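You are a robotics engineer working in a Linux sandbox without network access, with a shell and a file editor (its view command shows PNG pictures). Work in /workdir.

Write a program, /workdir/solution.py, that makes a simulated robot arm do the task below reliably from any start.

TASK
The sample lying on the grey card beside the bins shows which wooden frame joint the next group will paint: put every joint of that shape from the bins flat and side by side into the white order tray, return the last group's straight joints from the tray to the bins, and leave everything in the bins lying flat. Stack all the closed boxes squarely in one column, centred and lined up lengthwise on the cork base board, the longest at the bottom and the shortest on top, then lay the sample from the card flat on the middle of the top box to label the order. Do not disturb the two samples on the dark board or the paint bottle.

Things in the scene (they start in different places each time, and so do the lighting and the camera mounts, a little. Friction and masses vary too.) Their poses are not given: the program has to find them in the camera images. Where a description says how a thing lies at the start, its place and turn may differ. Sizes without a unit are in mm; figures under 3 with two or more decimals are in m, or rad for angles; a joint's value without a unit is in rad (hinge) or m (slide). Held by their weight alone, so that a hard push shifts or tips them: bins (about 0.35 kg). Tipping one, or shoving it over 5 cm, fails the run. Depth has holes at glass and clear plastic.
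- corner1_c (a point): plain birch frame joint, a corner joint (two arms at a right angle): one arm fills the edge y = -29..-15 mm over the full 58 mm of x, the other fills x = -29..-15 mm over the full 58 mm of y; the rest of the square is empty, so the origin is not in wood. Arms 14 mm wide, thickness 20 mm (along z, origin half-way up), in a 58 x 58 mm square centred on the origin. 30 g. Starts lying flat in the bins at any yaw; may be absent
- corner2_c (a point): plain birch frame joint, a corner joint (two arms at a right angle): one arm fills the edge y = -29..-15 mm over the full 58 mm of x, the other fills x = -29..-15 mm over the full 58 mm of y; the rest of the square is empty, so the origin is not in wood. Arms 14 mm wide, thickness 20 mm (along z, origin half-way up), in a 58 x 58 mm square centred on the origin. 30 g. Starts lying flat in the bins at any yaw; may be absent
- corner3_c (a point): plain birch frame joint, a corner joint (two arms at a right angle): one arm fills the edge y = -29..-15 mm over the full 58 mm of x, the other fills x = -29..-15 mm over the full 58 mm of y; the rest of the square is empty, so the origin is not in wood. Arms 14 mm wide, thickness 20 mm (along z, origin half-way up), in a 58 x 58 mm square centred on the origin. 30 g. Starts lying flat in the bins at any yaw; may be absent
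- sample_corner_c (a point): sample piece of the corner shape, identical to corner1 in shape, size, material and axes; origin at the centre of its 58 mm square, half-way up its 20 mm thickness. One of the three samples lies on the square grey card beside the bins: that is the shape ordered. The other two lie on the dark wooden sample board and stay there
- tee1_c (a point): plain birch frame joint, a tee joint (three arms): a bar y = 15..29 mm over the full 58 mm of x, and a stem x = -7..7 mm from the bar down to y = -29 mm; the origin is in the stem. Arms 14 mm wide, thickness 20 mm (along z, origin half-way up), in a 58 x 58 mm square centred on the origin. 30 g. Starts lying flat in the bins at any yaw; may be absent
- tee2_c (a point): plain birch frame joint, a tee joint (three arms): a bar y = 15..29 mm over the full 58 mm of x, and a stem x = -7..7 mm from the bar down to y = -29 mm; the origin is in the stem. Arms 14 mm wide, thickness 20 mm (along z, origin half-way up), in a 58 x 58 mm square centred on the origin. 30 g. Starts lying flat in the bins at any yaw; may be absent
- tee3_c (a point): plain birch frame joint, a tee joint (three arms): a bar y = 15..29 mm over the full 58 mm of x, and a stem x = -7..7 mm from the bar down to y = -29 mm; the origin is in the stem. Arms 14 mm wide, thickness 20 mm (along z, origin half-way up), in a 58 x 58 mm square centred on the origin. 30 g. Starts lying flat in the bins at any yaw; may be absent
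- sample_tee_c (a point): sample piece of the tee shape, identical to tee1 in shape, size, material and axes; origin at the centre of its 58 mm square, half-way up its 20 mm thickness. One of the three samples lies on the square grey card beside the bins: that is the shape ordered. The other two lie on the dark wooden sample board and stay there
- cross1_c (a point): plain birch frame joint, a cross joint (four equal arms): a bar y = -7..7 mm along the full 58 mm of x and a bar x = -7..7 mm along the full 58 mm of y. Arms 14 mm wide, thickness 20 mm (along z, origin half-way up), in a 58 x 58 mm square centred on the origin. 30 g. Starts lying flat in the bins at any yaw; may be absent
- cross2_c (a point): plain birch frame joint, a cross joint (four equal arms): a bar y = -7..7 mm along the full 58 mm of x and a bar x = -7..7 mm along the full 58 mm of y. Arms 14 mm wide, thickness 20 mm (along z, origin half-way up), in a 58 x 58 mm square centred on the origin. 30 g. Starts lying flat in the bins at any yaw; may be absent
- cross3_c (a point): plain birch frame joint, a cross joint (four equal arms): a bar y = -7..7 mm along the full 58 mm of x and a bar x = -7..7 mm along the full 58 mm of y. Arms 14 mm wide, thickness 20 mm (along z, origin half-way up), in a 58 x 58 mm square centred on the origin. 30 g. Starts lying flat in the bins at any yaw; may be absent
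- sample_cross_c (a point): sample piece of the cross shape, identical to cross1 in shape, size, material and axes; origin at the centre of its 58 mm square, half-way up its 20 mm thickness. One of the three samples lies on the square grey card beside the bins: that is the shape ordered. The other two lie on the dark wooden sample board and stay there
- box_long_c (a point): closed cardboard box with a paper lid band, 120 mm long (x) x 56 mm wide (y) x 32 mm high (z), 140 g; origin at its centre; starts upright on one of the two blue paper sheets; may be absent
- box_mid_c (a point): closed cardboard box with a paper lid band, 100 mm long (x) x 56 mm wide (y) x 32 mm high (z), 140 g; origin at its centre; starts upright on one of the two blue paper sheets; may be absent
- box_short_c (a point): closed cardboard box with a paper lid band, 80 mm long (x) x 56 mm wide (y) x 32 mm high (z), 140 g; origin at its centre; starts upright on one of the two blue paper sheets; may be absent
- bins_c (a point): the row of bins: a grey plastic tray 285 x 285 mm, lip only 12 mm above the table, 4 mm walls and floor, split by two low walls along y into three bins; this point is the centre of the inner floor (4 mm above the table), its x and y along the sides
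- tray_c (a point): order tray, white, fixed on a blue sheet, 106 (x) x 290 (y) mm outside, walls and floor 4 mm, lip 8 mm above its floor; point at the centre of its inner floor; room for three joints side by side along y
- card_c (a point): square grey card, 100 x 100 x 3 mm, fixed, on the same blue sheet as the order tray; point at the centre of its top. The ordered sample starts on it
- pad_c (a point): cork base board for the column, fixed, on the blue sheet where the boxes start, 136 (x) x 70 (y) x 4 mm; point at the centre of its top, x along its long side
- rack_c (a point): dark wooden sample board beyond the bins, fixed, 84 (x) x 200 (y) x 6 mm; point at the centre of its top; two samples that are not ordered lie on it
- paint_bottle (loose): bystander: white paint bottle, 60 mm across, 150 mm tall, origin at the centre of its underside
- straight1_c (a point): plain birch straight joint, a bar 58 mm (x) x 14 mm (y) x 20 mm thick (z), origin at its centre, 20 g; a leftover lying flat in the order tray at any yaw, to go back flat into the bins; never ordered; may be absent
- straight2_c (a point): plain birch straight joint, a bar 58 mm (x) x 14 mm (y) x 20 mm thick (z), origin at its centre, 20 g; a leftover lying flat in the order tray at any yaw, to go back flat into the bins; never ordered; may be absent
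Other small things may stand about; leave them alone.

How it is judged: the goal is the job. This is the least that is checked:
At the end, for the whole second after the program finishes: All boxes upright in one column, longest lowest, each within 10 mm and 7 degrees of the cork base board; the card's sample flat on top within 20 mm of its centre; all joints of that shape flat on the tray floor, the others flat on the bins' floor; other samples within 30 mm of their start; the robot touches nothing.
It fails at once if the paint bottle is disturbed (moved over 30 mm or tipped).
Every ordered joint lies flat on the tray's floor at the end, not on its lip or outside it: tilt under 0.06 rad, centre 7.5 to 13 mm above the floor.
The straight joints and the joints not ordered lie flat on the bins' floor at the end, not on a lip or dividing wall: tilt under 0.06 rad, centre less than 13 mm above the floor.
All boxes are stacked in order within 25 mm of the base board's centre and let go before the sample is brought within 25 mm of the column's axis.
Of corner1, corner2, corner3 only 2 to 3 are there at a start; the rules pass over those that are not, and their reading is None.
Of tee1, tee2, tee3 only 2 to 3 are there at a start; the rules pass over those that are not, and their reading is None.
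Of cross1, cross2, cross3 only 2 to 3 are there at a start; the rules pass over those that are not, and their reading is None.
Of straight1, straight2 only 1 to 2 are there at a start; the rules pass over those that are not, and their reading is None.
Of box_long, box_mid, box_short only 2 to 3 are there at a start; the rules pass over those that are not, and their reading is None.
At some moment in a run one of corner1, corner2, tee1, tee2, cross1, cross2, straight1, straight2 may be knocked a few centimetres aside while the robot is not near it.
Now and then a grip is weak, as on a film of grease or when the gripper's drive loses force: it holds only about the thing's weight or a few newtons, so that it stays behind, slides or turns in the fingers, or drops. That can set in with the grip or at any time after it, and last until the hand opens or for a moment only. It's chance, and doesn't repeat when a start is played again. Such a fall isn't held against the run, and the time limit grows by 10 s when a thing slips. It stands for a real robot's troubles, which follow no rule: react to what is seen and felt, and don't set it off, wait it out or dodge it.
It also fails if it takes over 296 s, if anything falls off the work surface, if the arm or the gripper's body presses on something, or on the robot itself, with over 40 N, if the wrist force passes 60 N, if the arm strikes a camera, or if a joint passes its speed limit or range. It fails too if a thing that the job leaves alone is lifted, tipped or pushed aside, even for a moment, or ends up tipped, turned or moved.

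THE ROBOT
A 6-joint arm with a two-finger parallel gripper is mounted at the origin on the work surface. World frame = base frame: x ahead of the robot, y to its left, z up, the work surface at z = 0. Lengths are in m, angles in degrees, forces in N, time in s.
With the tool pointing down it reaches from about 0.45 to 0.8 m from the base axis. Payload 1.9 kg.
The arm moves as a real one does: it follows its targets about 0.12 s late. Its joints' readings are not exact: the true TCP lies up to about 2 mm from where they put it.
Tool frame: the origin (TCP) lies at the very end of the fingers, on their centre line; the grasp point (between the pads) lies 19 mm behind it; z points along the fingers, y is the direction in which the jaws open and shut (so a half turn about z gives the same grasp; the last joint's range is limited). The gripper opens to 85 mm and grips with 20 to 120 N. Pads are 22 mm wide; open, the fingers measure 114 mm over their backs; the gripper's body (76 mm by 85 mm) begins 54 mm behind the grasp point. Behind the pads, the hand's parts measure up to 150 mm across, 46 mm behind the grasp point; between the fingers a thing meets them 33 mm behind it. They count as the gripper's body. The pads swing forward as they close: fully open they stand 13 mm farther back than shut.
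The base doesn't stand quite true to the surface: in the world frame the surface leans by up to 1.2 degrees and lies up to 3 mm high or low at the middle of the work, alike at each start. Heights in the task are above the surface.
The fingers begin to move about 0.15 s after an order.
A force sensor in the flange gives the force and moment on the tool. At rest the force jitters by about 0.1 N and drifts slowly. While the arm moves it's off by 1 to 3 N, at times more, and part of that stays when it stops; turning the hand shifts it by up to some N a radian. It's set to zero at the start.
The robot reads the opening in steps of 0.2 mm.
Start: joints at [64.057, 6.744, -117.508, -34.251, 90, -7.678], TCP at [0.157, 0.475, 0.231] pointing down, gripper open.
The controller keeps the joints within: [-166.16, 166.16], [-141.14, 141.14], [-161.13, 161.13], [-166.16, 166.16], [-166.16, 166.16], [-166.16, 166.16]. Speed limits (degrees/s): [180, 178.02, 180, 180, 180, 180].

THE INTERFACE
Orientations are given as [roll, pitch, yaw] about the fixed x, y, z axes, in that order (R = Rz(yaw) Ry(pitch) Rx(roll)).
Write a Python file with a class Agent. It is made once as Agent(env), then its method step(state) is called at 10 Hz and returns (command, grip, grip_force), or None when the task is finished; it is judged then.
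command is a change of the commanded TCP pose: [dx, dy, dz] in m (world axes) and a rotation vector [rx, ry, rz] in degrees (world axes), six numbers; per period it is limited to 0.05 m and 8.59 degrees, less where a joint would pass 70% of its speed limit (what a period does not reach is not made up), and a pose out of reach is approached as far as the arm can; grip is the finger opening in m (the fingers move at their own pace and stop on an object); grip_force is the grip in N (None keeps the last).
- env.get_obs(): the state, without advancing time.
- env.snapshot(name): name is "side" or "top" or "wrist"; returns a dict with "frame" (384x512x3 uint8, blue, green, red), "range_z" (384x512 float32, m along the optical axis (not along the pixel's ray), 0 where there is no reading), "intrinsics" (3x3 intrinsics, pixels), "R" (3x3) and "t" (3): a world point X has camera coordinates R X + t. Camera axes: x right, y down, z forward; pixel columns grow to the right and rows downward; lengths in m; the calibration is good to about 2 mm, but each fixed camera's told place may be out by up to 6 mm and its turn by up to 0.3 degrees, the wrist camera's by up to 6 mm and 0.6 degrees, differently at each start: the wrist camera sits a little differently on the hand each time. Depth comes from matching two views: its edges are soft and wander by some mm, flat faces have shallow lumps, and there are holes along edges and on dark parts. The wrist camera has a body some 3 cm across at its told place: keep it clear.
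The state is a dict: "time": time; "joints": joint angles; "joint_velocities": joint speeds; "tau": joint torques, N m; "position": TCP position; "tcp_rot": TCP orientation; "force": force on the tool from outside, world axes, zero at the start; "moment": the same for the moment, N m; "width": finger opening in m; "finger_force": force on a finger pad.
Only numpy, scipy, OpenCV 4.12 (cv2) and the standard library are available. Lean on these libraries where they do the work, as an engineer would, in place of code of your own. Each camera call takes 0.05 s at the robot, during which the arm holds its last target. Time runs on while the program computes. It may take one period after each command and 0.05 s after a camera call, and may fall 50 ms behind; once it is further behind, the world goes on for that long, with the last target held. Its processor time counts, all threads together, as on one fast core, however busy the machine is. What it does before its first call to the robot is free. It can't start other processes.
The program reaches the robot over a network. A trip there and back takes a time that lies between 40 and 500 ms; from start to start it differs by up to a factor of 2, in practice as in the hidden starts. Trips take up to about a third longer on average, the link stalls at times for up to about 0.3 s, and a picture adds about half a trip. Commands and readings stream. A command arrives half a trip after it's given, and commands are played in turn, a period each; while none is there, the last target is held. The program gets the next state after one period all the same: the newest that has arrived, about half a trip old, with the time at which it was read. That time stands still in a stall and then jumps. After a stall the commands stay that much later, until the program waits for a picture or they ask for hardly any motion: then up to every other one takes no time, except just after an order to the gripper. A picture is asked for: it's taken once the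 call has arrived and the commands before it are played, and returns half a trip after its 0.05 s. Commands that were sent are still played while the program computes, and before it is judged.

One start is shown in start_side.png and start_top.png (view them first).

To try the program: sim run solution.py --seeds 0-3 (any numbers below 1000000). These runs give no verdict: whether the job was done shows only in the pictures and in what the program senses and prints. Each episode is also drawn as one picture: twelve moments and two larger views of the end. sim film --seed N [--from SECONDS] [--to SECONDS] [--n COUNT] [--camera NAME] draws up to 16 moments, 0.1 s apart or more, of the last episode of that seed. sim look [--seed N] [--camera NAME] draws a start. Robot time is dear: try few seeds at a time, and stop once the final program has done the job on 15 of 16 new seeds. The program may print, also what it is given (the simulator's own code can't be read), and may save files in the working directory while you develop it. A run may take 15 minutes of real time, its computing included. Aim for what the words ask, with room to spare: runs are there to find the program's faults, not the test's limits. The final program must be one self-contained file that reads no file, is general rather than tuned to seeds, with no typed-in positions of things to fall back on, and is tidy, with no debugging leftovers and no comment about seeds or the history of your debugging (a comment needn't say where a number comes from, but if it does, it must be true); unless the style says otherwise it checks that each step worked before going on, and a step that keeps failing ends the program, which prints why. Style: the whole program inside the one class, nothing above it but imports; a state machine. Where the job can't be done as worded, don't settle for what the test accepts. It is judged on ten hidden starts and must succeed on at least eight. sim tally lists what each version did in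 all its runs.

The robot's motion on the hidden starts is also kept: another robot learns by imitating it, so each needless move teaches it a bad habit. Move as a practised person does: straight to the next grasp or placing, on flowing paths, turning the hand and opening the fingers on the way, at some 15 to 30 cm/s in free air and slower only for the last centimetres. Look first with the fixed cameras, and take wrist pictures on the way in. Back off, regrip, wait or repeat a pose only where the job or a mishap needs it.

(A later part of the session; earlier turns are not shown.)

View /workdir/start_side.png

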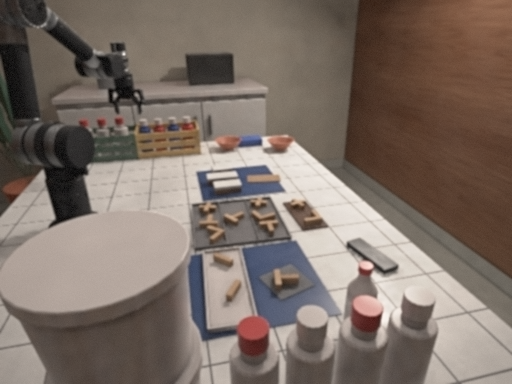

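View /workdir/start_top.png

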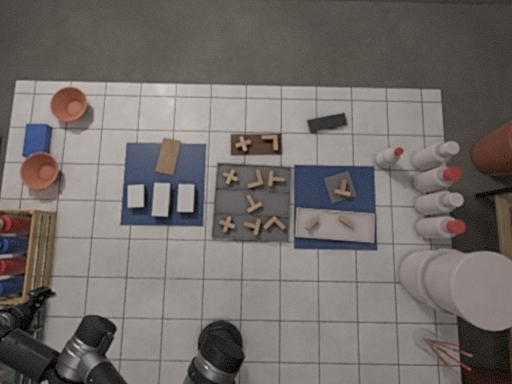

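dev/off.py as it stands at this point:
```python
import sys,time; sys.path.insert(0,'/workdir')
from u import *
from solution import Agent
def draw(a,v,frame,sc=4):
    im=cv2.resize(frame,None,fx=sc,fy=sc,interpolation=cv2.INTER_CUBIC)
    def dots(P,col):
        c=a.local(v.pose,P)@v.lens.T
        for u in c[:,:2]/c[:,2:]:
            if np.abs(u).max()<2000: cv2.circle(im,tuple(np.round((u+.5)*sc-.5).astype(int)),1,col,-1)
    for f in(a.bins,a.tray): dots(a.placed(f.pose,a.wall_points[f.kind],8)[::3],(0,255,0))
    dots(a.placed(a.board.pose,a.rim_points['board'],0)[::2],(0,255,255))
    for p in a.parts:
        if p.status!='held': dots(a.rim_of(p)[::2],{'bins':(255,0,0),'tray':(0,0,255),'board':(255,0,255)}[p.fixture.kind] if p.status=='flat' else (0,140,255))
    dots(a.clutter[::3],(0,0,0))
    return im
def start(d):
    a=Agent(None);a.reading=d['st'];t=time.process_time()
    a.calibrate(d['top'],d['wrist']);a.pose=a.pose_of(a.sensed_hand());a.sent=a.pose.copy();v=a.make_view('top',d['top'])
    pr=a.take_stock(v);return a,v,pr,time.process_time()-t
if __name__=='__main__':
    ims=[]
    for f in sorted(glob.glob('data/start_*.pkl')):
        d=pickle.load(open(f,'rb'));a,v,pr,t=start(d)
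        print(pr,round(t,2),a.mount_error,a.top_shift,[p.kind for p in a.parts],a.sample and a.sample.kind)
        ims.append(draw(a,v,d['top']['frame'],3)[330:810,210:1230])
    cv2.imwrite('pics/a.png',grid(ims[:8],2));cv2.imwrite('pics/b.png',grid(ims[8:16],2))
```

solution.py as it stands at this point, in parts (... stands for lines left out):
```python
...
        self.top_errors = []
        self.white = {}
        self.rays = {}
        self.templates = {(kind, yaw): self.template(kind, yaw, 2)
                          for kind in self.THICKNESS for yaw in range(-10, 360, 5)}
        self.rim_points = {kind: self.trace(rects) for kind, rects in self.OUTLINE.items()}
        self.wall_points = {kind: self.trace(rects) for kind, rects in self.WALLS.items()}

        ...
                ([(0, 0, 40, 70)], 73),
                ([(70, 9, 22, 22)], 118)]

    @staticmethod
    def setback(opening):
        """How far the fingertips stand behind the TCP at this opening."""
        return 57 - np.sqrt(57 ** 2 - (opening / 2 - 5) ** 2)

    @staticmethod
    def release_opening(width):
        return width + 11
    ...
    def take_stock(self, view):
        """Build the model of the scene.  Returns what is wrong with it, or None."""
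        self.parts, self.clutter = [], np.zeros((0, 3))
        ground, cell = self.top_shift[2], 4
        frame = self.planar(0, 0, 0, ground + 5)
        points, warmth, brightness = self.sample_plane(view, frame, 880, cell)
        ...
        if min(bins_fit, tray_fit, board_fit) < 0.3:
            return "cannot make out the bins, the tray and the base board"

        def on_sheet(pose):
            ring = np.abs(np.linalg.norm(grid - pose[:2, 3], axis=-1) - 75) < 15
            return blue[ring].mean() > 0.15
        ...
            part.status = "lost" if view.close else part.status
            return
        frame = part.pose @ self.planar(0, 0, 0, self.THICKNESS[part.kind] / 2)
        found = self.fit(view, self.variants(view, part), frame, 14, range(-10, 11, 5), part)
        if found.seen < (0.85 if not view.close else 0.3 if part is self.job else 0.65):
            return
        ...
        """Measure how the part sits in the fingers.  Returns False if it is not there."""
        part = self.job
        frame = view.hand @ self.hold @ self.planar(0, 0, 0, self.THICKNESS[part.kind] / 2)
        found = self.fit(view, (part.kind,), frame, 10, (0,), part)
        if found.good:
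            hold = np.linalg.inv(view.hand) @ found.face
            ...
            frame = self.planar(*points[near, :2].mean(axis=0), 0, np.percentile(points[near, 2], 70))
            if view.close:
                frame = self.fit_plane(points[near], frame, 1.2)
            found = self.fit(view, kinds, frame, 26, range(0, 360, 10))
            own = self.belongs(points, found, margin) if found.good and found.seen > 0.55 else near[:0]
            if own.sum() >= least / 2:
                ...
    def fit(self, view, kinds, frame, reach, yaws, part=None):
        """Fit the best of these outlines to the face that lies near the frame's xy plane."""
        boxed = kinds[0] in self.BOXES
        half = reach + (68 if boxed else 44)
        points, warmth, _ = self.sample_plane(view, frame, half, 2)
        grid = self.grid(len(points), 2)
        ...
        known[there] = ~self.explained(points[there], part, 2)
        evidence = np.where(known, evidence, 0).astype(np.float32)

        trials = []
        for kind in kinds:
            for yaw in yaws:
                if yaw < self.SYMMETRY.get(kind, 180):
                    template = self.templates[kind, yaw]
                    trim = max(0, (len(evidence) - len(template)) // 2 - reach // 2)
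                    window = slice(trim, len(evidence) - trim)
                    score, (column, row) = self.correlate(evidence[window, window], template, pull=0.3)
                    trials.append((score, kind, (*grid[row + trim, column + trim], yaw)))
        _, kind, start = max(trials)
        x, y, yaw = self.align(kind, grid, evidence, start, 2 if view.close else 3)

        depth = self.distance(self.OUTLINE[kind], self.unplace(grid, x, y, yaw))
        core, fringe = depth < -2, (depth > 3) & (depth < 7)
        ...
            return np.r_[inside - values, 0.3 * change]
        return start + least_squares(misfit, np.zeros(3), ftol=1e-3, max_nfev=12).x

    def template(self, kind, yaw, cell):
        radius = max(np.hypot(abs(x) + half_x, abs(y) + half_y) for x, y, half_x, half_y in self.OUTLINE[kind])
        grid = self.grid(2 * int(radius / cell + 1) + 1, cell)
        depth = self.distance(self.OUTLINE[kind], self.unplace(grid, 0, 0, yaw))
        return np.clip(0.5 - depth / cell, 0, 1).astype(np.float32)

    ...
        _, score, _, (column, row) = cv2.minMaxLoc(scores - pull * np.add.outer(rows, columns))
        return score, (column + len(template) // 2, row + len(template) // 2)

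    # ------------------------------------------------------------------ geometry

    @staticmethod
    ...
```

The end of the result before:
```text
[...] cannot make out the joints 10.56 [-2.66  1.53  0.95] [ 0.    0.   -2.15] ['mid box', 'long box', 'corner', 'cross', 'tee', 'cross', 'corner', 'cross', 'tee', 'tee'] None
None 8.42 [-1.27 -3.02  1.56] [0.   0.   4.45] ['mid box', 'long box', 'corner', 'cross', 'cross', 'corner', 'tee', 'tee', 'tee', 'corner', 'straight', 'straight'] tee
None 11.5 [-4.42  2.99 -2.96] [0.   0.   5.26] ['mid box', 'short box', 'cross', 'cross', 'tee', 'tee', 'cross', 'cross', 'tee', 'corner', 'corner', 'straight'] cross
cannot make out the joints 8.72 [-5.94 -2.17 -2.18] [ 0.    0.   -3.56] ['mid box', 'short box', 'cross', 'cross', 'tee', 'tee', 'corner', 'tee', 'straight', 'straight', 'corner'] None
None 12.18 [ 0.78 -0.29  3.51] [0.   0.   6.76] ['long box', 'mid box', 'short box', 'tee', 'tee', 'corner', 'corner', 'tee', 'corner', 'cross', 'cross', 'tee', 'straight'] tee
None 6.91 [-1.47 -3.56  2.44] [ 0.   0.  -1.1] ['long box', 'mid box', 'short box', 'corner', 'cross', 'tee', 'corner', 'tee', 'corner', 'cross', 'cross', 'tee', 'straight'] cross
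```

```bash
cd /workdir; export OMP_NUM_THREADS=1 OPENBLAS_NUM_THREADS=1; cat > dev/prof.py <<'E'
from off import *
import cProfile,pstats
d=pickle.load(open(sorted(glob.glob('data/start_*.pkl'))[0],'rb'))
cProfile.run('start(d)','/tmp/p');pstats.Stats('/tmp/p').sort_stats('cumtime').print_stats(22)
E
python3 dev/prof.py | cut -c1-150
```

View /workdir/pics/a.png

```text
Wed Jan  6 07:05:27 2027    /tmp/p

         186527 function calls (186329 primitive calls) in 8.335 seconds

   Ordered by: cumulative time
   List reduced from 398 to 22 due to restriction <22>

   ncalls  tottime  percall  cumtime  percall filename:lineno(function)
        1    0.000    0.000    8.335    8.335 {built-in method builtins.exec}
        1    0.000    0.000    8.335    8.335 <string>:1(<module>)
        1    0.000    0.000    8.335    8.335 /workdir/dev/off.py:16(start)
        1    0.041    0.041    7.541    7.541 /workdir/solution.py:773(take_stock)
        2    0.037    0.018    6.913    3.457 /workdir/solution.py:998(detect)
       21    0.103    0.005    6.859    0.327 /workdir/solution.py:1032(fit)
     1749    0.099    0.000    6.620    0.004 /workdir/solution.py:1128(correlate)
     1749    6.250    0.004    6.250    0.004 {matchTemplate}
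        3    0.008    0.003    0.503    0.168 /workdir/solution.py:785(locate)
        1    0.021    0.021    0.444    0.444 /workdir/solution.py:720(calibrate)
       24    0.010    0.000    0.407    0.017 /workdir/solution.py:1111(align)
        3    0.270    0.090    0.397    0.132 /workdir/solution.py:700(make_view)
      667    0.023    0.000    0.367    0.001 /workdir/solution.py:1122(template)
        1    0.003    0.003    0.340    0.340 /workdir/solution.py:84(__init__)
     1322    0.257    0.000    0.257    0.000 /workdir/solution.py:1138(distance)
     1275    0.137    0.000    0.142    0.000 /workdir/solution.py:1163(unplace)
      689    0.017    0.000    0.139    0.000 /workdir/solution.py:1158(grid)
```

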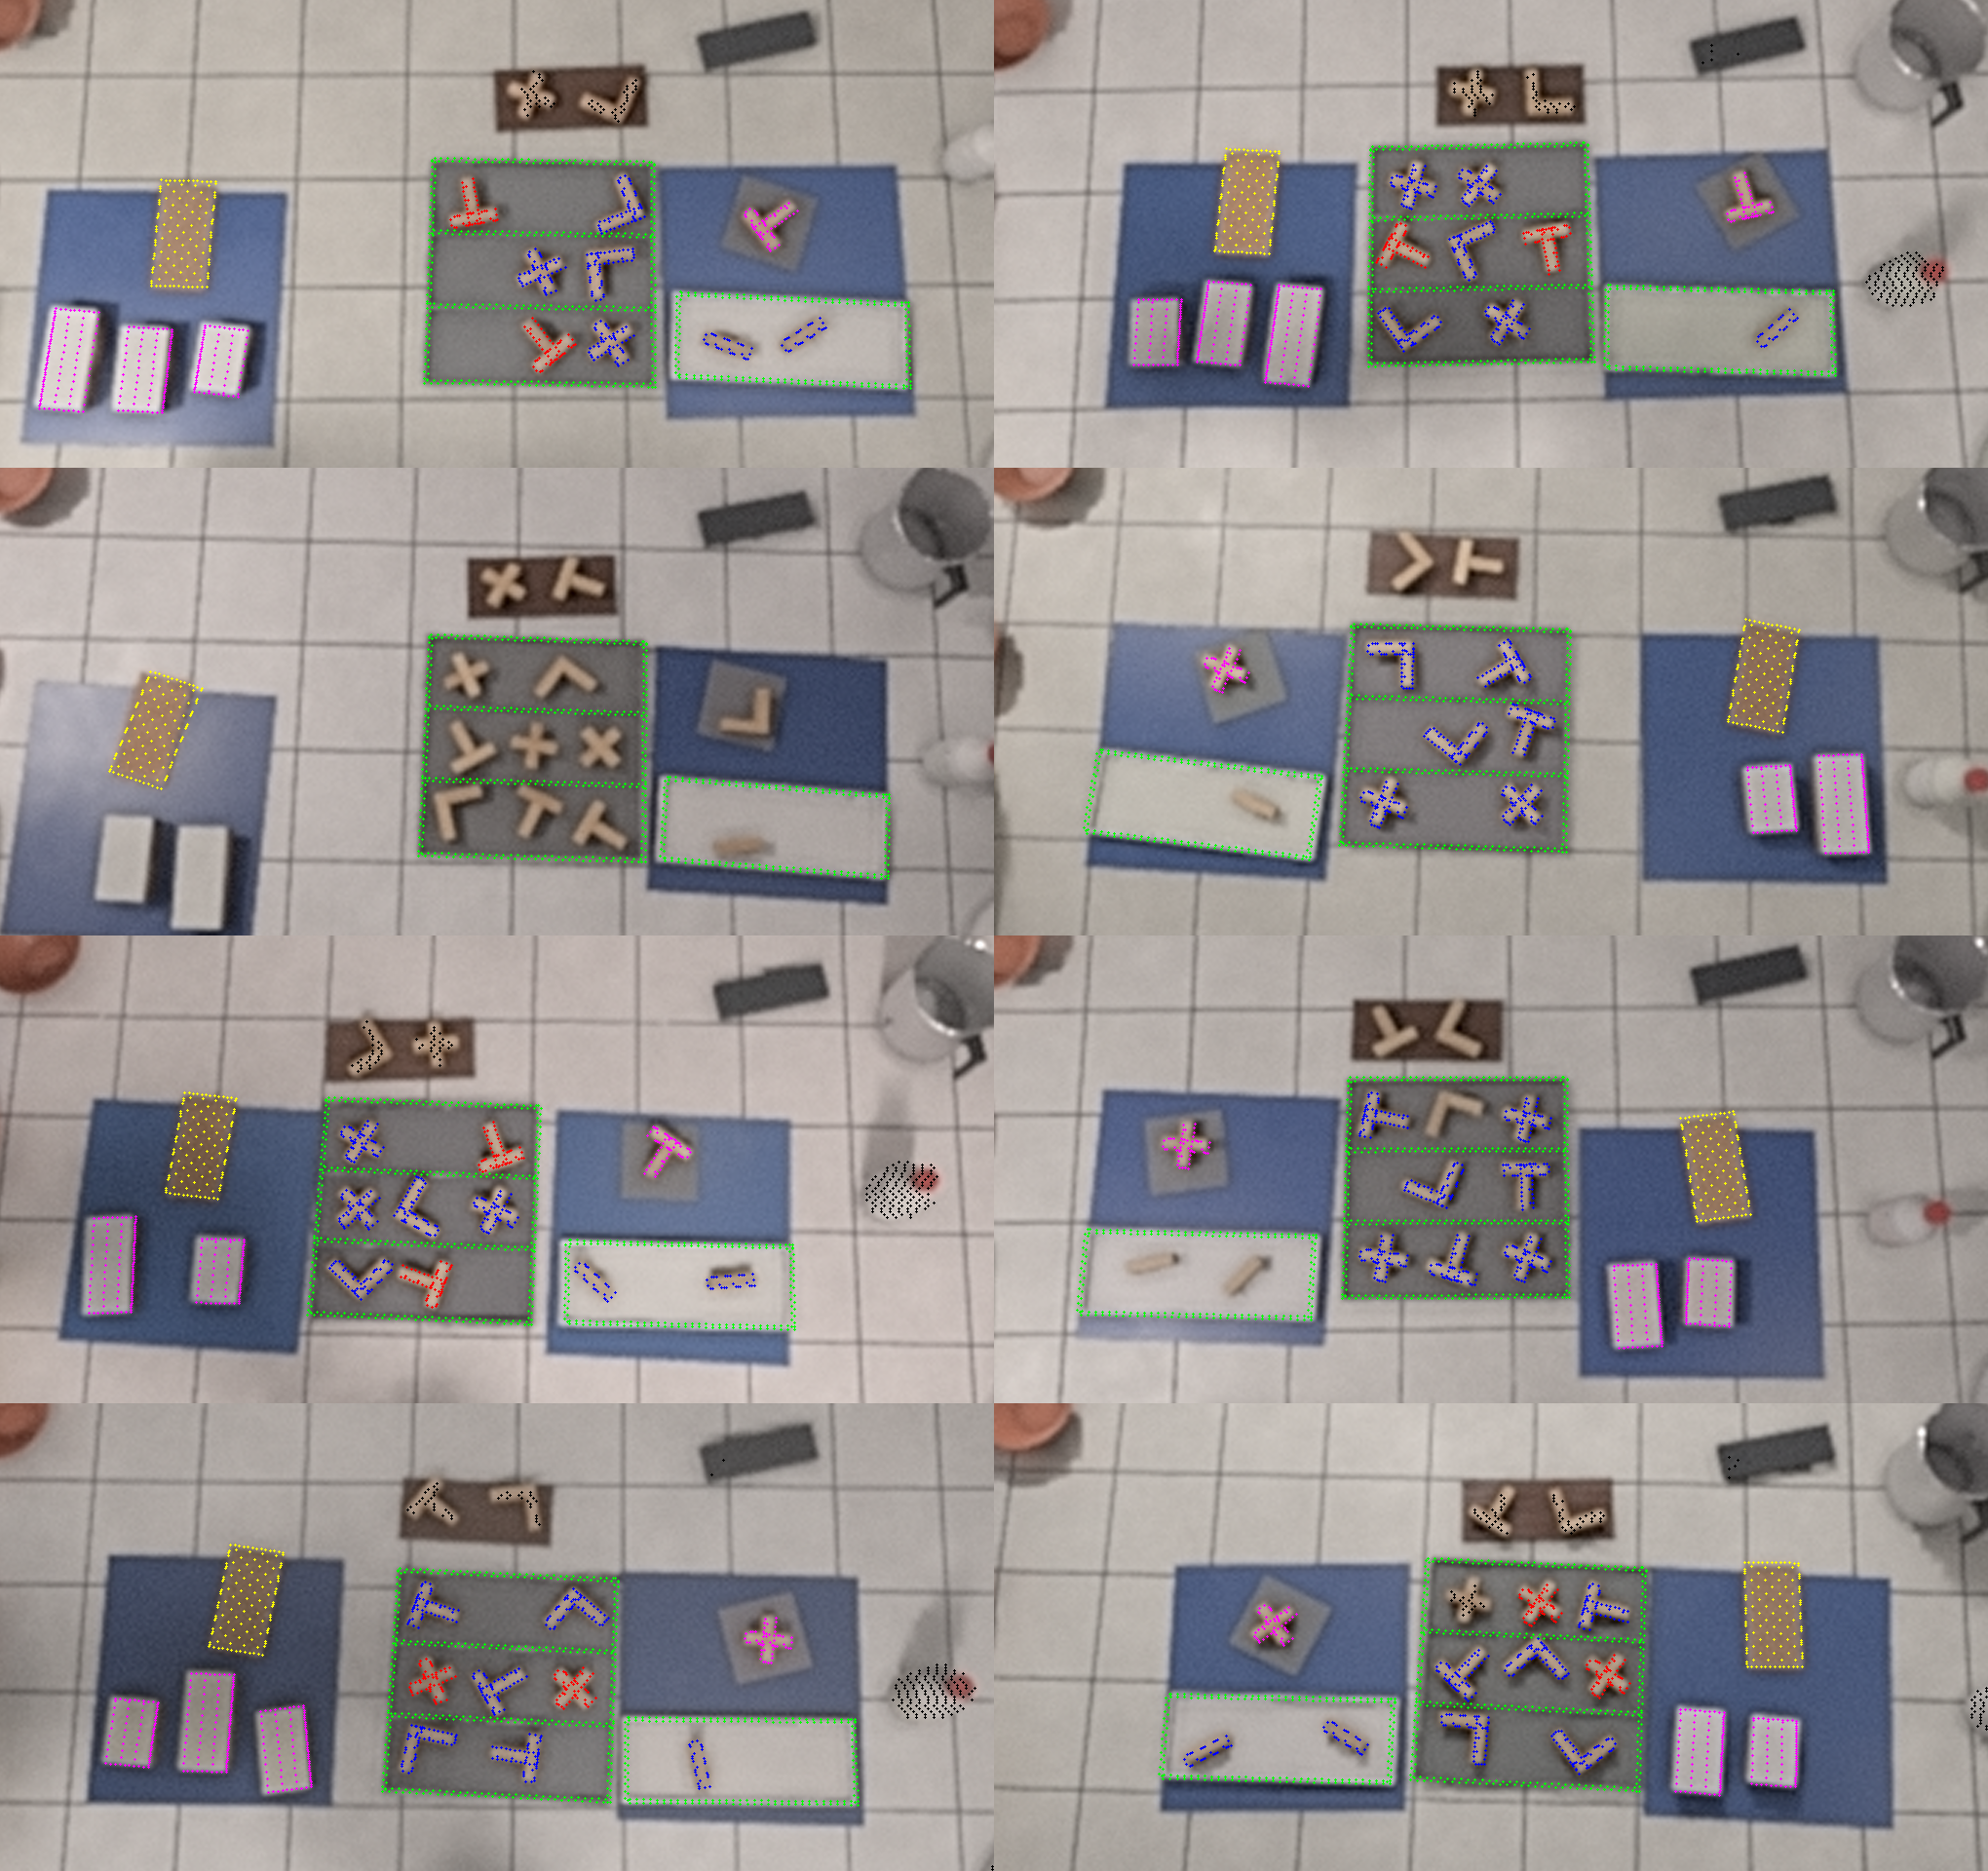

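```bash
cd /workdir; wc -l solution.py; export OMP_NUM_THREADS=1 OPENBLAS_NUM_THREADS=1; python3 - <<'E'
s=open('solution.py').read()
def rep(a,b):
    global s
    assert s.count(a)==1,(s.count(a),a)
    s=s.replace(a,b)
rep('''        self.templates = {(kind, yaw): self.template(kind, yaw, 2)
                          for kind in self.THICKNESS for yaw in range(-10, 360, 5)}
''','''        self.templates = {(kind, yaw): self.template(kind, yaw, 2, 68 if kind in self.BOXES else 42)
                          for kind in self.THICKNESS for yaw in range(-10, 360, 5)}
''')
rep('''        trials = []
        for kind in kinds:
            for yaw in yaws:
                if yaw < self.SYMMETRY.get(kind, 180):
                    template = self.templates[kind, yaw]
                    trim = max(0, (len(evidence) - len(template)) // 2 - reach // 2)
                    window = slice(trim, len(evidence) - trim)
                    score, (column, row) = self.correlate(evidence[window, window], template, pull=0.3)
                    trials.append((score, kind, (*grid[row + trim, column + trim], yaw)))
        _, kind, start = max(trials)
        x, y, yaw = self.align(kind, grid, evidence, start, 2 if view.close else 3)
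''','''        trials = [(kind, yaw) for kind in kinds for yaw in yaws if yaw < self.SYMMETRY.get(kind, 180)]
        templates = np.array([self.templates[trial] for trial in trials])
        windows = np.lib.stride_tricks.sliding_window_view(evidence, templates.shape[1:])[::2, ::2]
        shifts = self.grid(len(windows), 4)
        scores = np.tensordot(windows, templates, ((2, 3), (1, 2))) - 0.15 * np.abs(shifts).sum(axis=2, keepdims=True)
        row, column, best = np.unravel_index(np.argmax(scores), scores.shape)
        kind, yaw = trials[best]
        x, y, yaw = self.align(kind, grid, evidence, (*shifts[row, column], yaw), 2 if view.close else 3)
''')
rep("half = reach + (68 if boxed else 44)","half = reach + (68 if boxed else 42)")
rep("frame, 14, range","frame, 12, range");rep("frame, 10, (0,)","frame, 12, (0,)");rep("frame, 26, range","frame, 28, range")
rep('''    def template(self, kind, yaw, cell):
        radius = max(np.hypot(abs(x) + half_x, abs(y) + half_y) for x, y, half_x, half_y in self.OUTLINE[kind])
        grid = self.grid(2 * int(radius / cell + 1) + 1, cell)
''','''    def template(self, kind, yaw, cell, radius):
        grid = self.grid(2 * int(radius / cell) + 1, cell)
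''')
i=s.index('    @staticmethod\n    def correlate');j=s.index('    # ------------------------------------------------------------------ geometry')
s=s[:i]+s[j:]

# survey of the fixtures
i=s.index("        ground, cell = self.top_shift[2], 4");j=s.index("        def on_sheet")
s=s[:i]+'''        ground, cell, centre = self.top_shift[2], 4, np.array([600, 0])
        points, warmth, brightness = self.sample_plane(view, self.planar(*centre, 0, ground + 8), 680, cell)
        grid = self.grid(len(points), cell) + centre
        strip = np.abs(grid[0, :, 0] - centre[0]) < 320
        points, warmth, brightness, grid = points[:, strip], warmth[:, strip], brightness[:, strip], grid[:, strip]
        known = np.isfinite(points[..., 2]).astype(np.float32)
        height = cv2.blur(np.nan_to_num(points[..., 2] - ground), (3, 3)) / (cv2.blur(known, (3, 3)) + 1e-6)
        wood, blue = warmth > self.WOOD, warmth < -0.025
        low = self.in_reach(grid) & ((height < 17) | (wood & (height < 35)))

        def locate(kind, evidence, level):
            evidence = np.where(low, np.nan_to_num(evidence, nan=-1), -1).astype(np.float32)
            half, radius = self.SYMMETRY.get(kind, 180) // 2, np.hypot(*self.OUTLINE[kind][0][2:])
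            coarse, trials = cv2.resize(evidence, None, fx=0.5, fy=0.5, interpolation=cv2.INTER_AREA), []
            for yaw in range(-half, half, 5):
                scores = cv2.filter2D(coarse + 1, -1, self.template(kind, yaw, 2 * cell, radius), borderType=cv2.BORDER_CONSTANT)
                _, score, _, (column, row) = cv2.minMaxLoc(scores)
                trials.append((score, (*grid[2 * row, 2 * column] + cell / 2, yaw)))
            x, y, yaw = self.align(kind, grid, evidence, max(trials)[1], cell)
            inside = self.distance(self.OUTLINE[kind], self.unplace(grid, x, y, yaw)) < 0
            fixture = SimpleNamespace(kind=kind, pose=self.planar(x, y, yaw, ground + level), rough=True)
            return fixture, inside, evidence[inside].mean()

        raised = np.clip((height - 2.5) / 2.5, -1, 1)
        grey = np.where(wood, 0.5, np.clip((0.82 - brightness) / 0.1, -1, 1))
        self.bins, in_bins, bins_fit = locate("bins", np.where(blue, -1, (2 * grey + raised) / 3), 4)
        self.tray, _, tray_fit = locate("tray", np.where(blue | in_bins, -1, raised), 6)
        beside_blue = cv2.dilate(blue.astype(np.uint8), np.ones((31, 31), np.uint8)) > 0
        cork = np.clip(np.minimum((warmth - self.WOOD) / 0.04, (brightness - 0.4) / 0.1), -1, 1)
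        self.board, _, board_fit = locate("board", np.where(beside_blue & (height < 15), cork, -1), 6)
        print('fits',bins_fit, tray_fit, board_fit)
        if min(bins_fit, tray_fit, board_fit) < 0.3:
            return "cannot make out the bins, the tray and the base board"

'''+s[j:]
open('solution.py','w').write(s)
E
cat > dev/off2.py <<'E'
from off import *
f0=Agent.fit
def fit(s,view,kinds,frame,*a):
    r=f0(s,view,kinds,frame,*a)
    if r.filled<.93 or r.spilled>.1 or r.seen<.9: print('   ',r.kind,r.pose[:3,3],frame[2,3]-s.top_shift[2],round(r.floor-s.top_shift[2],1),np.array([r.seen,r.filled,r.spilled]),r.good)
    return r
Agent.fit=fit
ims=[]
for f in sorted(glob.glob('data/start_*.pkl')):
    d=pickle.load(open(f,'rb'));a,v,pr,t=start(d);print(pr,round(t,2),len(a.parts))
    c=lambda m:cv2.resize(m[110:260,80:430],None,fx=1.9,fy=1.9,interpolation=0)
    ims+=[c(d['top']['frame']),c(heat(v.warmth,-.1,.2)),c(heat(np.nan_to_num(v.points[...,2]-a.top_shift[2]),-5,40))]
cv2.imwrite('pics/a.png',grid(ims[6:27],3))
E
python3 dev/off2.py
```

View /workdir/pics/a.png

```text
1227 solution.py
fits 0.81981623 0.7957076 0.5331718
    short box [ 502.65 -749.77   85.24] 101.81333993186306 0.1 [0.07 0.8  0.  ] False
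    short box [ 251.39 -662.29   88.99] 105.56128609885528 0.4 [0.08 0.96 0.06] False
    mid box [403.88 378.48  18.59] 36.256935818093574 3.2 [0.99 1.   0.1 ] True
    short box [ 664.81 -655.37   87.14] 103.71382287253692 1.8 [0.47 0.67 0.01] False
    short box [ 418.68 -749.27   93.39] 109.96905053366973 0.6 [0.11 0.89 0.03] False
    short box [ 296.59 -686.79   82.6 ] 99.17886498679474 2.1 [0.01 1.   0.12] False
    cross [747.87 -95.86  14.38] 23.039469845193178 5.0 [0.93 1.   0.31] False
    corner [ 750.89 -193.24   15.13] 22.18514207114533 5.7 [0.98 1.   0.64] False
    cross [ 432.72 -188.08   13.74] 21.761106045144352 4.3 [0.88 0.98 0.07] True
    straight [ 669.45 -663.26  118.05] 128.62479241599397 90.1 [0.24 0.25 0.02] False
None 1.55 12
fits 0.8461037 0.8969562 0.70375943
    short box [ 750.37 -551.55   74.21] 96.86992450360256 0.5 [0.58 0.37 0.03] False
    short box [ 492.29 -547.51   76.9 ] 99.55076861981351 1.3 [0.44 0.52 0.  ] False
    short box [ 836.85 -602.19   72.87] 95.53001361493068 3.8 [0.48 0.45 0.04] False
    cross [750.22 -14.85   9.22] 23.604016262330596 5.9 [1.   1.   0.77] False
    tee [ 606.7  -361.08   10.51] 24.378398853578155 7.2 [0.99 1.   0.15] True
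    corner [ 750.87 -115.75    8.37] 23.18147369030911 5.0 [0.94 1.   0.58] False
    cross [627.34 -19.09   8.63] 23.537350040711942 5.3 [1.   0.98 0.13] True
    cross [451.66 -52.51   7.88] 23.476584583558623 4.5 [1.   0.97 0.11] True
    tee [ 540.1  -109.6     7.59] 22.822130161561553 4.2 [1.   0.93 0.04] True
None 1.61 12
fits 0.8209736 0.9179737 0.7619623
    short box [ 834.62 -623.11   83.6 ] 103.73564280530417 28.4 [0.53 0.48 0.09] False
    short box [ 512.64 -750.05   86.6 ] 106.7359937574526 5.6 [0.11 0.94 0.01] False
    short box [ 274.43 -667.98   83.81] 103.94898585339988 3.0 [0.07 0.9  0.1 ] False
    short box [ 763.81 -558.86   78.94] 99.08053950330222 2.0 [0.57 0.39 0.05] False
    short box [ 500.11 -636.34   80.15] 100.28345850964988 0.8 [0.38 0.62 0.  ] False
    short box [ 418.43 -750.24   82.37] 102.50381373425927 1.8 [0.1  0.92 0.05] False
    short box [ 593.78 -745.96   91.56] 111.69150599500145 3.8 [0.12 0.95 0.02] False
    cross [720.64 -53.09  12.24] 23.36984271069969 6.4 [1.   1.   0.69] False
    tee [ 723.66 -156.34   12.24] 23.264462843145974 6.4 [1.   1.   0.76] False
    tee [425.09 -94.62   9.9 ] 21.529509725775373 4.0 [0.96 0.99 0.23] False
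    cross [ 510.21 -182.     10.14] 21.89041041394676 4.3 [1.   0.99 0.13] True
    cross [601.66  -8.61  10.54] 23.708218565191878 4.7 [1.   0.97 0.15] False
    tee [513.1  -10.18  10.59] 21.11772440930809 4.7 [1.   1.   0.12] True
    corner [ 586.69 -134.95    9.88] 21.48099230786766 4.0 [1.   0.99 0.18] False
cannot make out the joints 1.92 9
fits 0.68118894 0.8050297 0.5906519
    short box [ 764.49 -554.87   74.82] 96.51187615521502 -0.3 [0.67 0.4  0.06] False
    short box [ 450.32 -581.85   81.5 ] 103.20030312665057 -0.0 [0.43 0.56 0.  ] False
    tee [415.1  623.15  84.48] 100.17688851483416 22.5 [0.5  0.69 0.05] False
    cross [335.29 621.46  76.79] 92.4907259476955 29.8 [0.39 0.05 0.01] False
    tee [720.68  -5.63  10.45] 22.893135310488468 6.1 [0.98 1.   0.64] False
    corner [728.68  94.51   9.5 ] 22.515847255068547 5.2 [0.99 1.   0.54] False
    corner [631.65 661.18  20.55] 36.247105075197936 4.2 [1.   0.96 0.45] False
    cross [417.72 -63.63   9.01] 25.182069064455753 4.7 [1.   0.91 0.04] True
    corner [878.9  566.26  18.2 ] 33.89985451825214 2.7 [1.   0.91 0.45] False
    tee [293.49 626.25  90.62] 106.31758751996114 32.8 [0.98 0.67 0.16] False
    corner [563.04 676.56  20.63] 36.32960953839374 3.0 [1.   0.91 0.35] False
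    cross [413.91 109.45   7.86] 21.767172576266056 3.6 [0.94 0.87 0.02] True
    straight [ 444.95 -587.13  111.99] 127.68470101483416 48.9 [0.1  0.   0.02] False
cannot make out the joints 1.35 9
fits 0.7999033 0.7812923 0.54958487
    short box [ 543.17 -526.23   92.8 ] 101.95503070444258 0.6 [0.49 0.53 0.  ] False
    corner [255.14 672.22  88.99] 92.14403293222577 32.2 [0.59 0.31 0.21] False
    corner [359.46 643.11  86.06] 89.21136462778239 29.6 [0.66 0.36 0.06] False
    corner [419.99 657.42 101.14] 104.299668765966 11.8 [0.41 0.76 0.27] False
    corner [640.08 693.83  26.33] 38.22563273996503 9.5 [1.   0.98 0.71] False
    corner [572.09 706.06  23.08] 36.103021121923035 6.2 [0.93 1.   0.7 ] False
    corner [732.75 159.78  22.36] 24.04292838663251 5.5 [0.98 1.   0.44] False
    cross [737.18  59.38  21.83] 23.73993060678632 5.0 [0.93 1.   0.33] False
    cross [607.37 153.18  22.09] 23.182825351659368 5.2 [1.   0.98 0.14] True
    corner [896.92 592.7   23.39] 36.01834514230878 6.6 [0.92 1.   0.65] False
    corner [843.24 637.46  25.88] 38.96840503305585 9.0 [0.9  1.   0.77] False
    tee [ 589.41 -235.27   22.89] 23.407631183568547 6.0 [1.   0.97 0.12] True
    tee [227.43 633.83 108.38] 111.53386676401288 45.6 [0.8  0.76 0.11] False
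    straight [ 429.47 -150.24   23.12] 25.733884311620308 6.3 [1.  0.9 0. ] True
    corner [629.81 662.54  31.73] 34.889787937108586 3.7 [0.83 0.9  0.43] False
None 1.78 12
fits 0.7976708 0.7954876 0.6879205
    short box [ 762.38 -561.75   86.43] 96.26134357365206 0.8 [0.54 0.32 0.02] False
    short box [ 482.47 -558.14   91.58] 101.40458698185518 -0.9 [0.45 0.52 0.  ] False
    cross [408.72 632.83 105.93] 109.76365680607393 39.3 [0.89 0.73 0.23] False
    corner [744.79 -15.67  19.94] 22.829496573529987 3.8 [0.99 1.   0.6 ] False
    tee [749.06  85.02  19.28] 22.236057471357135 3.1 [1.  1.  0.5] False
    corner [627.31  -1.64  21.5 ] 21.585904883466508 5.3 [1.   1.   0.19] False
    cross [595.17 341.22  21.62] 24.515295600019243 5.4 [1.   0.96 0.11] True
    cross [624.73 -92.87  21.11] 21.805737113080767 4.9 [1.   1.   0.13] True
    corner [877.67 566.26  30.79] 34.621058081708696 1.8 [1.   0.85 0.37] False
    corner [635.15 660.5   34.33] 38.155666541181354 3.6 [1.   0.92 0.48] False
cannot make out the joints 1.88 10
fits 0.8177064 0.96428114 0.6532528
    short box [ 502.93 -582.     88.13] 100.55496735091283 0.7 [0.45 0.55 0.  ] False
    tee [740.24  31.05  18.15] 22.250873036337637 4.6 [0.93 0.99 0.51] False
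    corner [735.32 -71.11  17.01] 22.106777615500235 3.4 [0.97 1.   0.21] False
None 1.73 12
fits 0.782159 0.78997064 0.5326265
    short box [ 827.82 -633.13   79.01] 100.91846438005209 58.4 [0.47 0.37 0.09] False
    short box [ 271.5  -667.97   94.5 ] 105.90543490007161 1.0 [0.07 0.94 0.08] False
    short box [ 487.95 -655.43   88.46] 99.87070971086263 1.4 [0.43 0.63 0.  ] False
    short box [ 761.14 -560.95   82.91] 94.31527605607747 0.6 [0.5  0.21 0.01] False
    short box [ 794.72 -650.73   84.49] 95.89610415055989 5.5 [0.44 0.27 0.08] False
    tee [733.86 -26.51  18.02] 23.256182199265954 3.4 [0.99 1.   0.33] False
    corner [ 736.38 -128.65   19.76] 23.261288934495447 5.2 [1.   1.   0.58] False
    cross [609.2    7.21  19.25] 21.979400735642905 4.7 [1.   1.   0.14] True
    cross [574.24 251.9   20.8 ] 24.45856524064779 6.2 [1.   0.96 0.11] True
    cross [608.68 -83.56  19.09] 22.642819696214197 4.5 [1.  1.  0.1] True
    straight [434.13 153.54  21.17] 25.633969980027672 6.6 [0.9 1.  0. ] True
    straight [ 490.98 -661.48  125.25] 130.65221224382162 85.2 [0.39 0.31 0.01] False
None 1.71 13
fits 0.72221744 0.8639467 0.6469354
    short box [ 499.09 -511.84   83.76] 101.91192085524098 0.3 [0.45 0.58 0.  ] False
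    tee [268.13 628.61  82.78] 94.93051826735035 27.7 [0.23 0.26 0.  ] False
    corner [410.9  625.71  80.48] 92.63264076490896 26.8 [0.65 0.11 0.  ] False
    cross [343.44 620.33  75.54] 87.6955497004558 27.9 [0.55 0.26 0.02] False
    corner [641.56 671.77  28.17] 40.32712013502614 6.7 [1.   0.95 0.57] False
    cross [724.87 154.08  13.37] 23.400099871354264 5.5 [1.   1.   0.62] False
    corner [570.02 699.78  24.72] 36.87902824659841 5.3 [1.   0.99 0.72] False
    corner [840.33 628.8   26.22] 38.378435061173604 7.7 [1.   0.98 0.72] False
    corner [897.6  581.15  26.63] 38.78809349318044 5.5 [1.   1.   0.51] False
    corner [728.01  57.43  13.8 ] 23.885322497086687 6.0 [1.   1.   0.45] False
    tee [605.01  58.92  11.73] 23.42808792372243 3.9 [1.   0.9  0.05] True
    tee [213.21 622.5   63.31] 75.46371528883473 1.9 [0.65 0.93 0.19] False
    tee [602.77 -25.8   11.36] 21.659778902726334 3.5 [0.93 0.91 0.02] True
    corner [415.44 644.39  59.52] 71.67566292067065 37.5 [0.62 0.93 0.19] False
    corner [629.54 656.99  23.18] 35.33568413038747 2.7 [1.   0.98 0.35] False
    tee [603.53 355.42  10.79] 13.550718233781023 2.9 [1.   1.   0.87] False
cannot make out the joints 1.56 10
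fits 0.8097555 0.7801829 0.6447903
    short box [ 768.44 -558.42   83.47] 95.0191349001002 -0.7 [0.52 0.29 0.01] False
    short box [ 500.61 -538.47   91.05] 102.59853248310799 -0.1 [0.44 0.6  0.  ] False
    corner [734.49  -9.53  19.72] 22.89108619404549 5.3 [1.   1.   0.59] False
    cross [738.58  90.25  18.79] 22.799822232253497 4.3 [0.97 1.   0.45] False
    cross [443.68  86.5   19.47] 21.476387593276446 5.0 [1.   0.98 0.13] True
    tee [523.37  93.35  19.14] 23.41624946308846 4.7 [1.   0.91 0.05] True
None 1.52 12
fits 0.81170607 0.84238386 0.5887527
    short box [ 535.98 -504.04   93.8 ] 104.54024933080626 0.2 [0.46 0.58 0.  ] False
    straight [333.98 633.97  88.44] 93.17663543920469 28.5 [0.31 0.   0.  ] False
    straight [232.8  639.99  91.74] 96.47918365697814 19.6 [0.11 1.   0.  ] False
    tee [416.17 632.24  89.61] 94.34938934545468 13.9 [0.3  0.19 0.  ] False
    corner [640.02 689.88  23.34] 37.580008013057224 8.1 [1.   0.98 0.77] False
    corner [574.36 712.8   22.52] 37.22474029760313 7.3 [0.96 0.99 0.71] False
    tee [719.39 133.46  21.03] 23.078443033504005 5.8 [1.   1.   0.52] False
    cross [400.69 694.52  97.53] 102.2693501303668 26.8 [0.86 0.43 0.  ] False
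    corner [721.99  30.8   19.7 ] 23.397485430049414 4.4 [0.88 0.99 0.45] False
    corner [894.12 586.79  32.06] 36.792718965816015 3.6 [0.89 1.   0.72] False
    corner [838.29 631.03  32.22] 36.96060302953672 3.6 [0.94 1.   0.64] False
    tee [228.65 634.38 109.79] 114.53040054540585 52.2 [0.81 0.77 0.13] False
    corner [626.51 656.93  30.87] 35.60683563451718 2.4 [1.  0.9 0.4] False
None 1.73 12
fits 0.77197474 0.83686274 0.5744546
    short box [ 541.25 -536.66   81.87] 101.43786343780445 -0.1 [0.44 0.49 0.  ] False
    tee [415.58 625.67  87.44] 101.00262097564627 7.3 [0.57 0.58 0.02] False
    tee [764.38 -92.81  10.74] 22.205485241088162 4.3 [1.   1.   0.58] False
    corner [760.65   4.5   12.37] 22.184892933043727 5.9 [1.   1.   0.66] False
    cross [611.09 342.66  12.69] 24.184610836180934 6.3 [0.98 1.   0.14] True
    corner [500.55  18.75  10.69] 22.53823193756033 4.3 [1.   0.82 0.28] False
    cross [539.15  85.54   9.74] 21.85445584503103 3.3 [1.   0.98 0.16] False
    cross [626.29  87.28  11.59] 23.391383068236596 5.2 [1.   0.98 0.1 ] True
    corner [623.6  660.33  23.02] 36.58763303008963 4.5 [0.99 0.89 0.52] False
    corner [877.18 573.37  21.05] 34.61603268829275 2.2 [0.97 0.99 0.59] False
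    corner [539.7   -0.71  10.  ] 20.23028248992849 3.6 [1.   0.99 0.18] False
cannot make out the joints 1.44 10
fits 0.8298589 0.918624 0.7564884
    short box [ 561.58 -523.65   94.19] 103.4242944508515 0.6 [0.45 0.66 0.  ] False
    tee [282.75 630.99  82.33] 85.56990602311711 28.7 [0.73 0.53 0.15] False
    tee [367.64 634.    86.15] 89.39020936784368 29.3 [0.52 0.16 0.01] False
    corner [447.44 667.61  92.39] 95.6279092579804 7.1 [0.69 0.21 0.05] False
    tee [219.11 634.99  88.75] 91.98567292985541 27.0 [0.36 0.08 0.01] False
    corner [638.6  698.58  27.35] 40.41794793901067 10.6 [1.   0.99 0.69] False
    corner [574.02 715.82  24.78] 35.926277330490166 8.0 [0.94 1.   0.84] False
    cross [714.02  20.35  22.66] 25.191807535263116 5.9 [1.   1.   0.38] False
    corner [714.41 119.81  22.89] 23.571827295394954 6.1 [1.  1.  0.6] False
    tee [575.71 427.77  22.59] 24.837267854782162 5.8 [0.99 1.   0.11] True
    corner [845.23 639.    27.15] 38.034195879074154 10.4 [0.91 1.   0.87] False
    tee [402.55 704.98  97.85] 101.0902154713593 41.4 [0.79 0.56 0.02] False
    corner [897.87 589.98  35.76] 38.996141603561455 5.6 [0.96 0.98 0.61] False
    corner [599.38 160.39  21.68] 21.58267953691107 4.9 [0.98 1.   0.1 ] True
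    cross [508.19  23.45  20.96] 21.186770418258725 4.2 [1.   0.98 0.1 ] True
    corner [627.88 663.98  32.05] 35.284343889328056 3.6 [1.   0.97 0.34] False
None 1.73 13
fits 0.8181253 0.92772704 0.65605915
    short box [ 765.59 -554.1    77.23] 94.32931699008623 1.5 [0.5  0.28 0.01] False
    short box [ 484.94 -622.4    83.5 ] 100.59609250278154 0.1 [0.42 0.57 0.  ] False
    short box [ 846.22 -620.19   76.76] 93.85854596347491 4.8 [0.42 0.51 0.11] False
    short box [ 261.55 -658.43   96.07] 113.16948804111163 1.6 [0.09 0.91 0.06] False
    tee [748.52 -81.79  14.26] 23.211601535984666 5.4 [1.   1.   0.55] False
    corner [747.37  17.4   14.43] 25.00920666904131 5.5 [1.   1.   0.46] False
    cross [ 588.45 -412.66   15.09] 22.905239765354786 6.2 [1.   0.98 0.11] True
None 1.16 13
```

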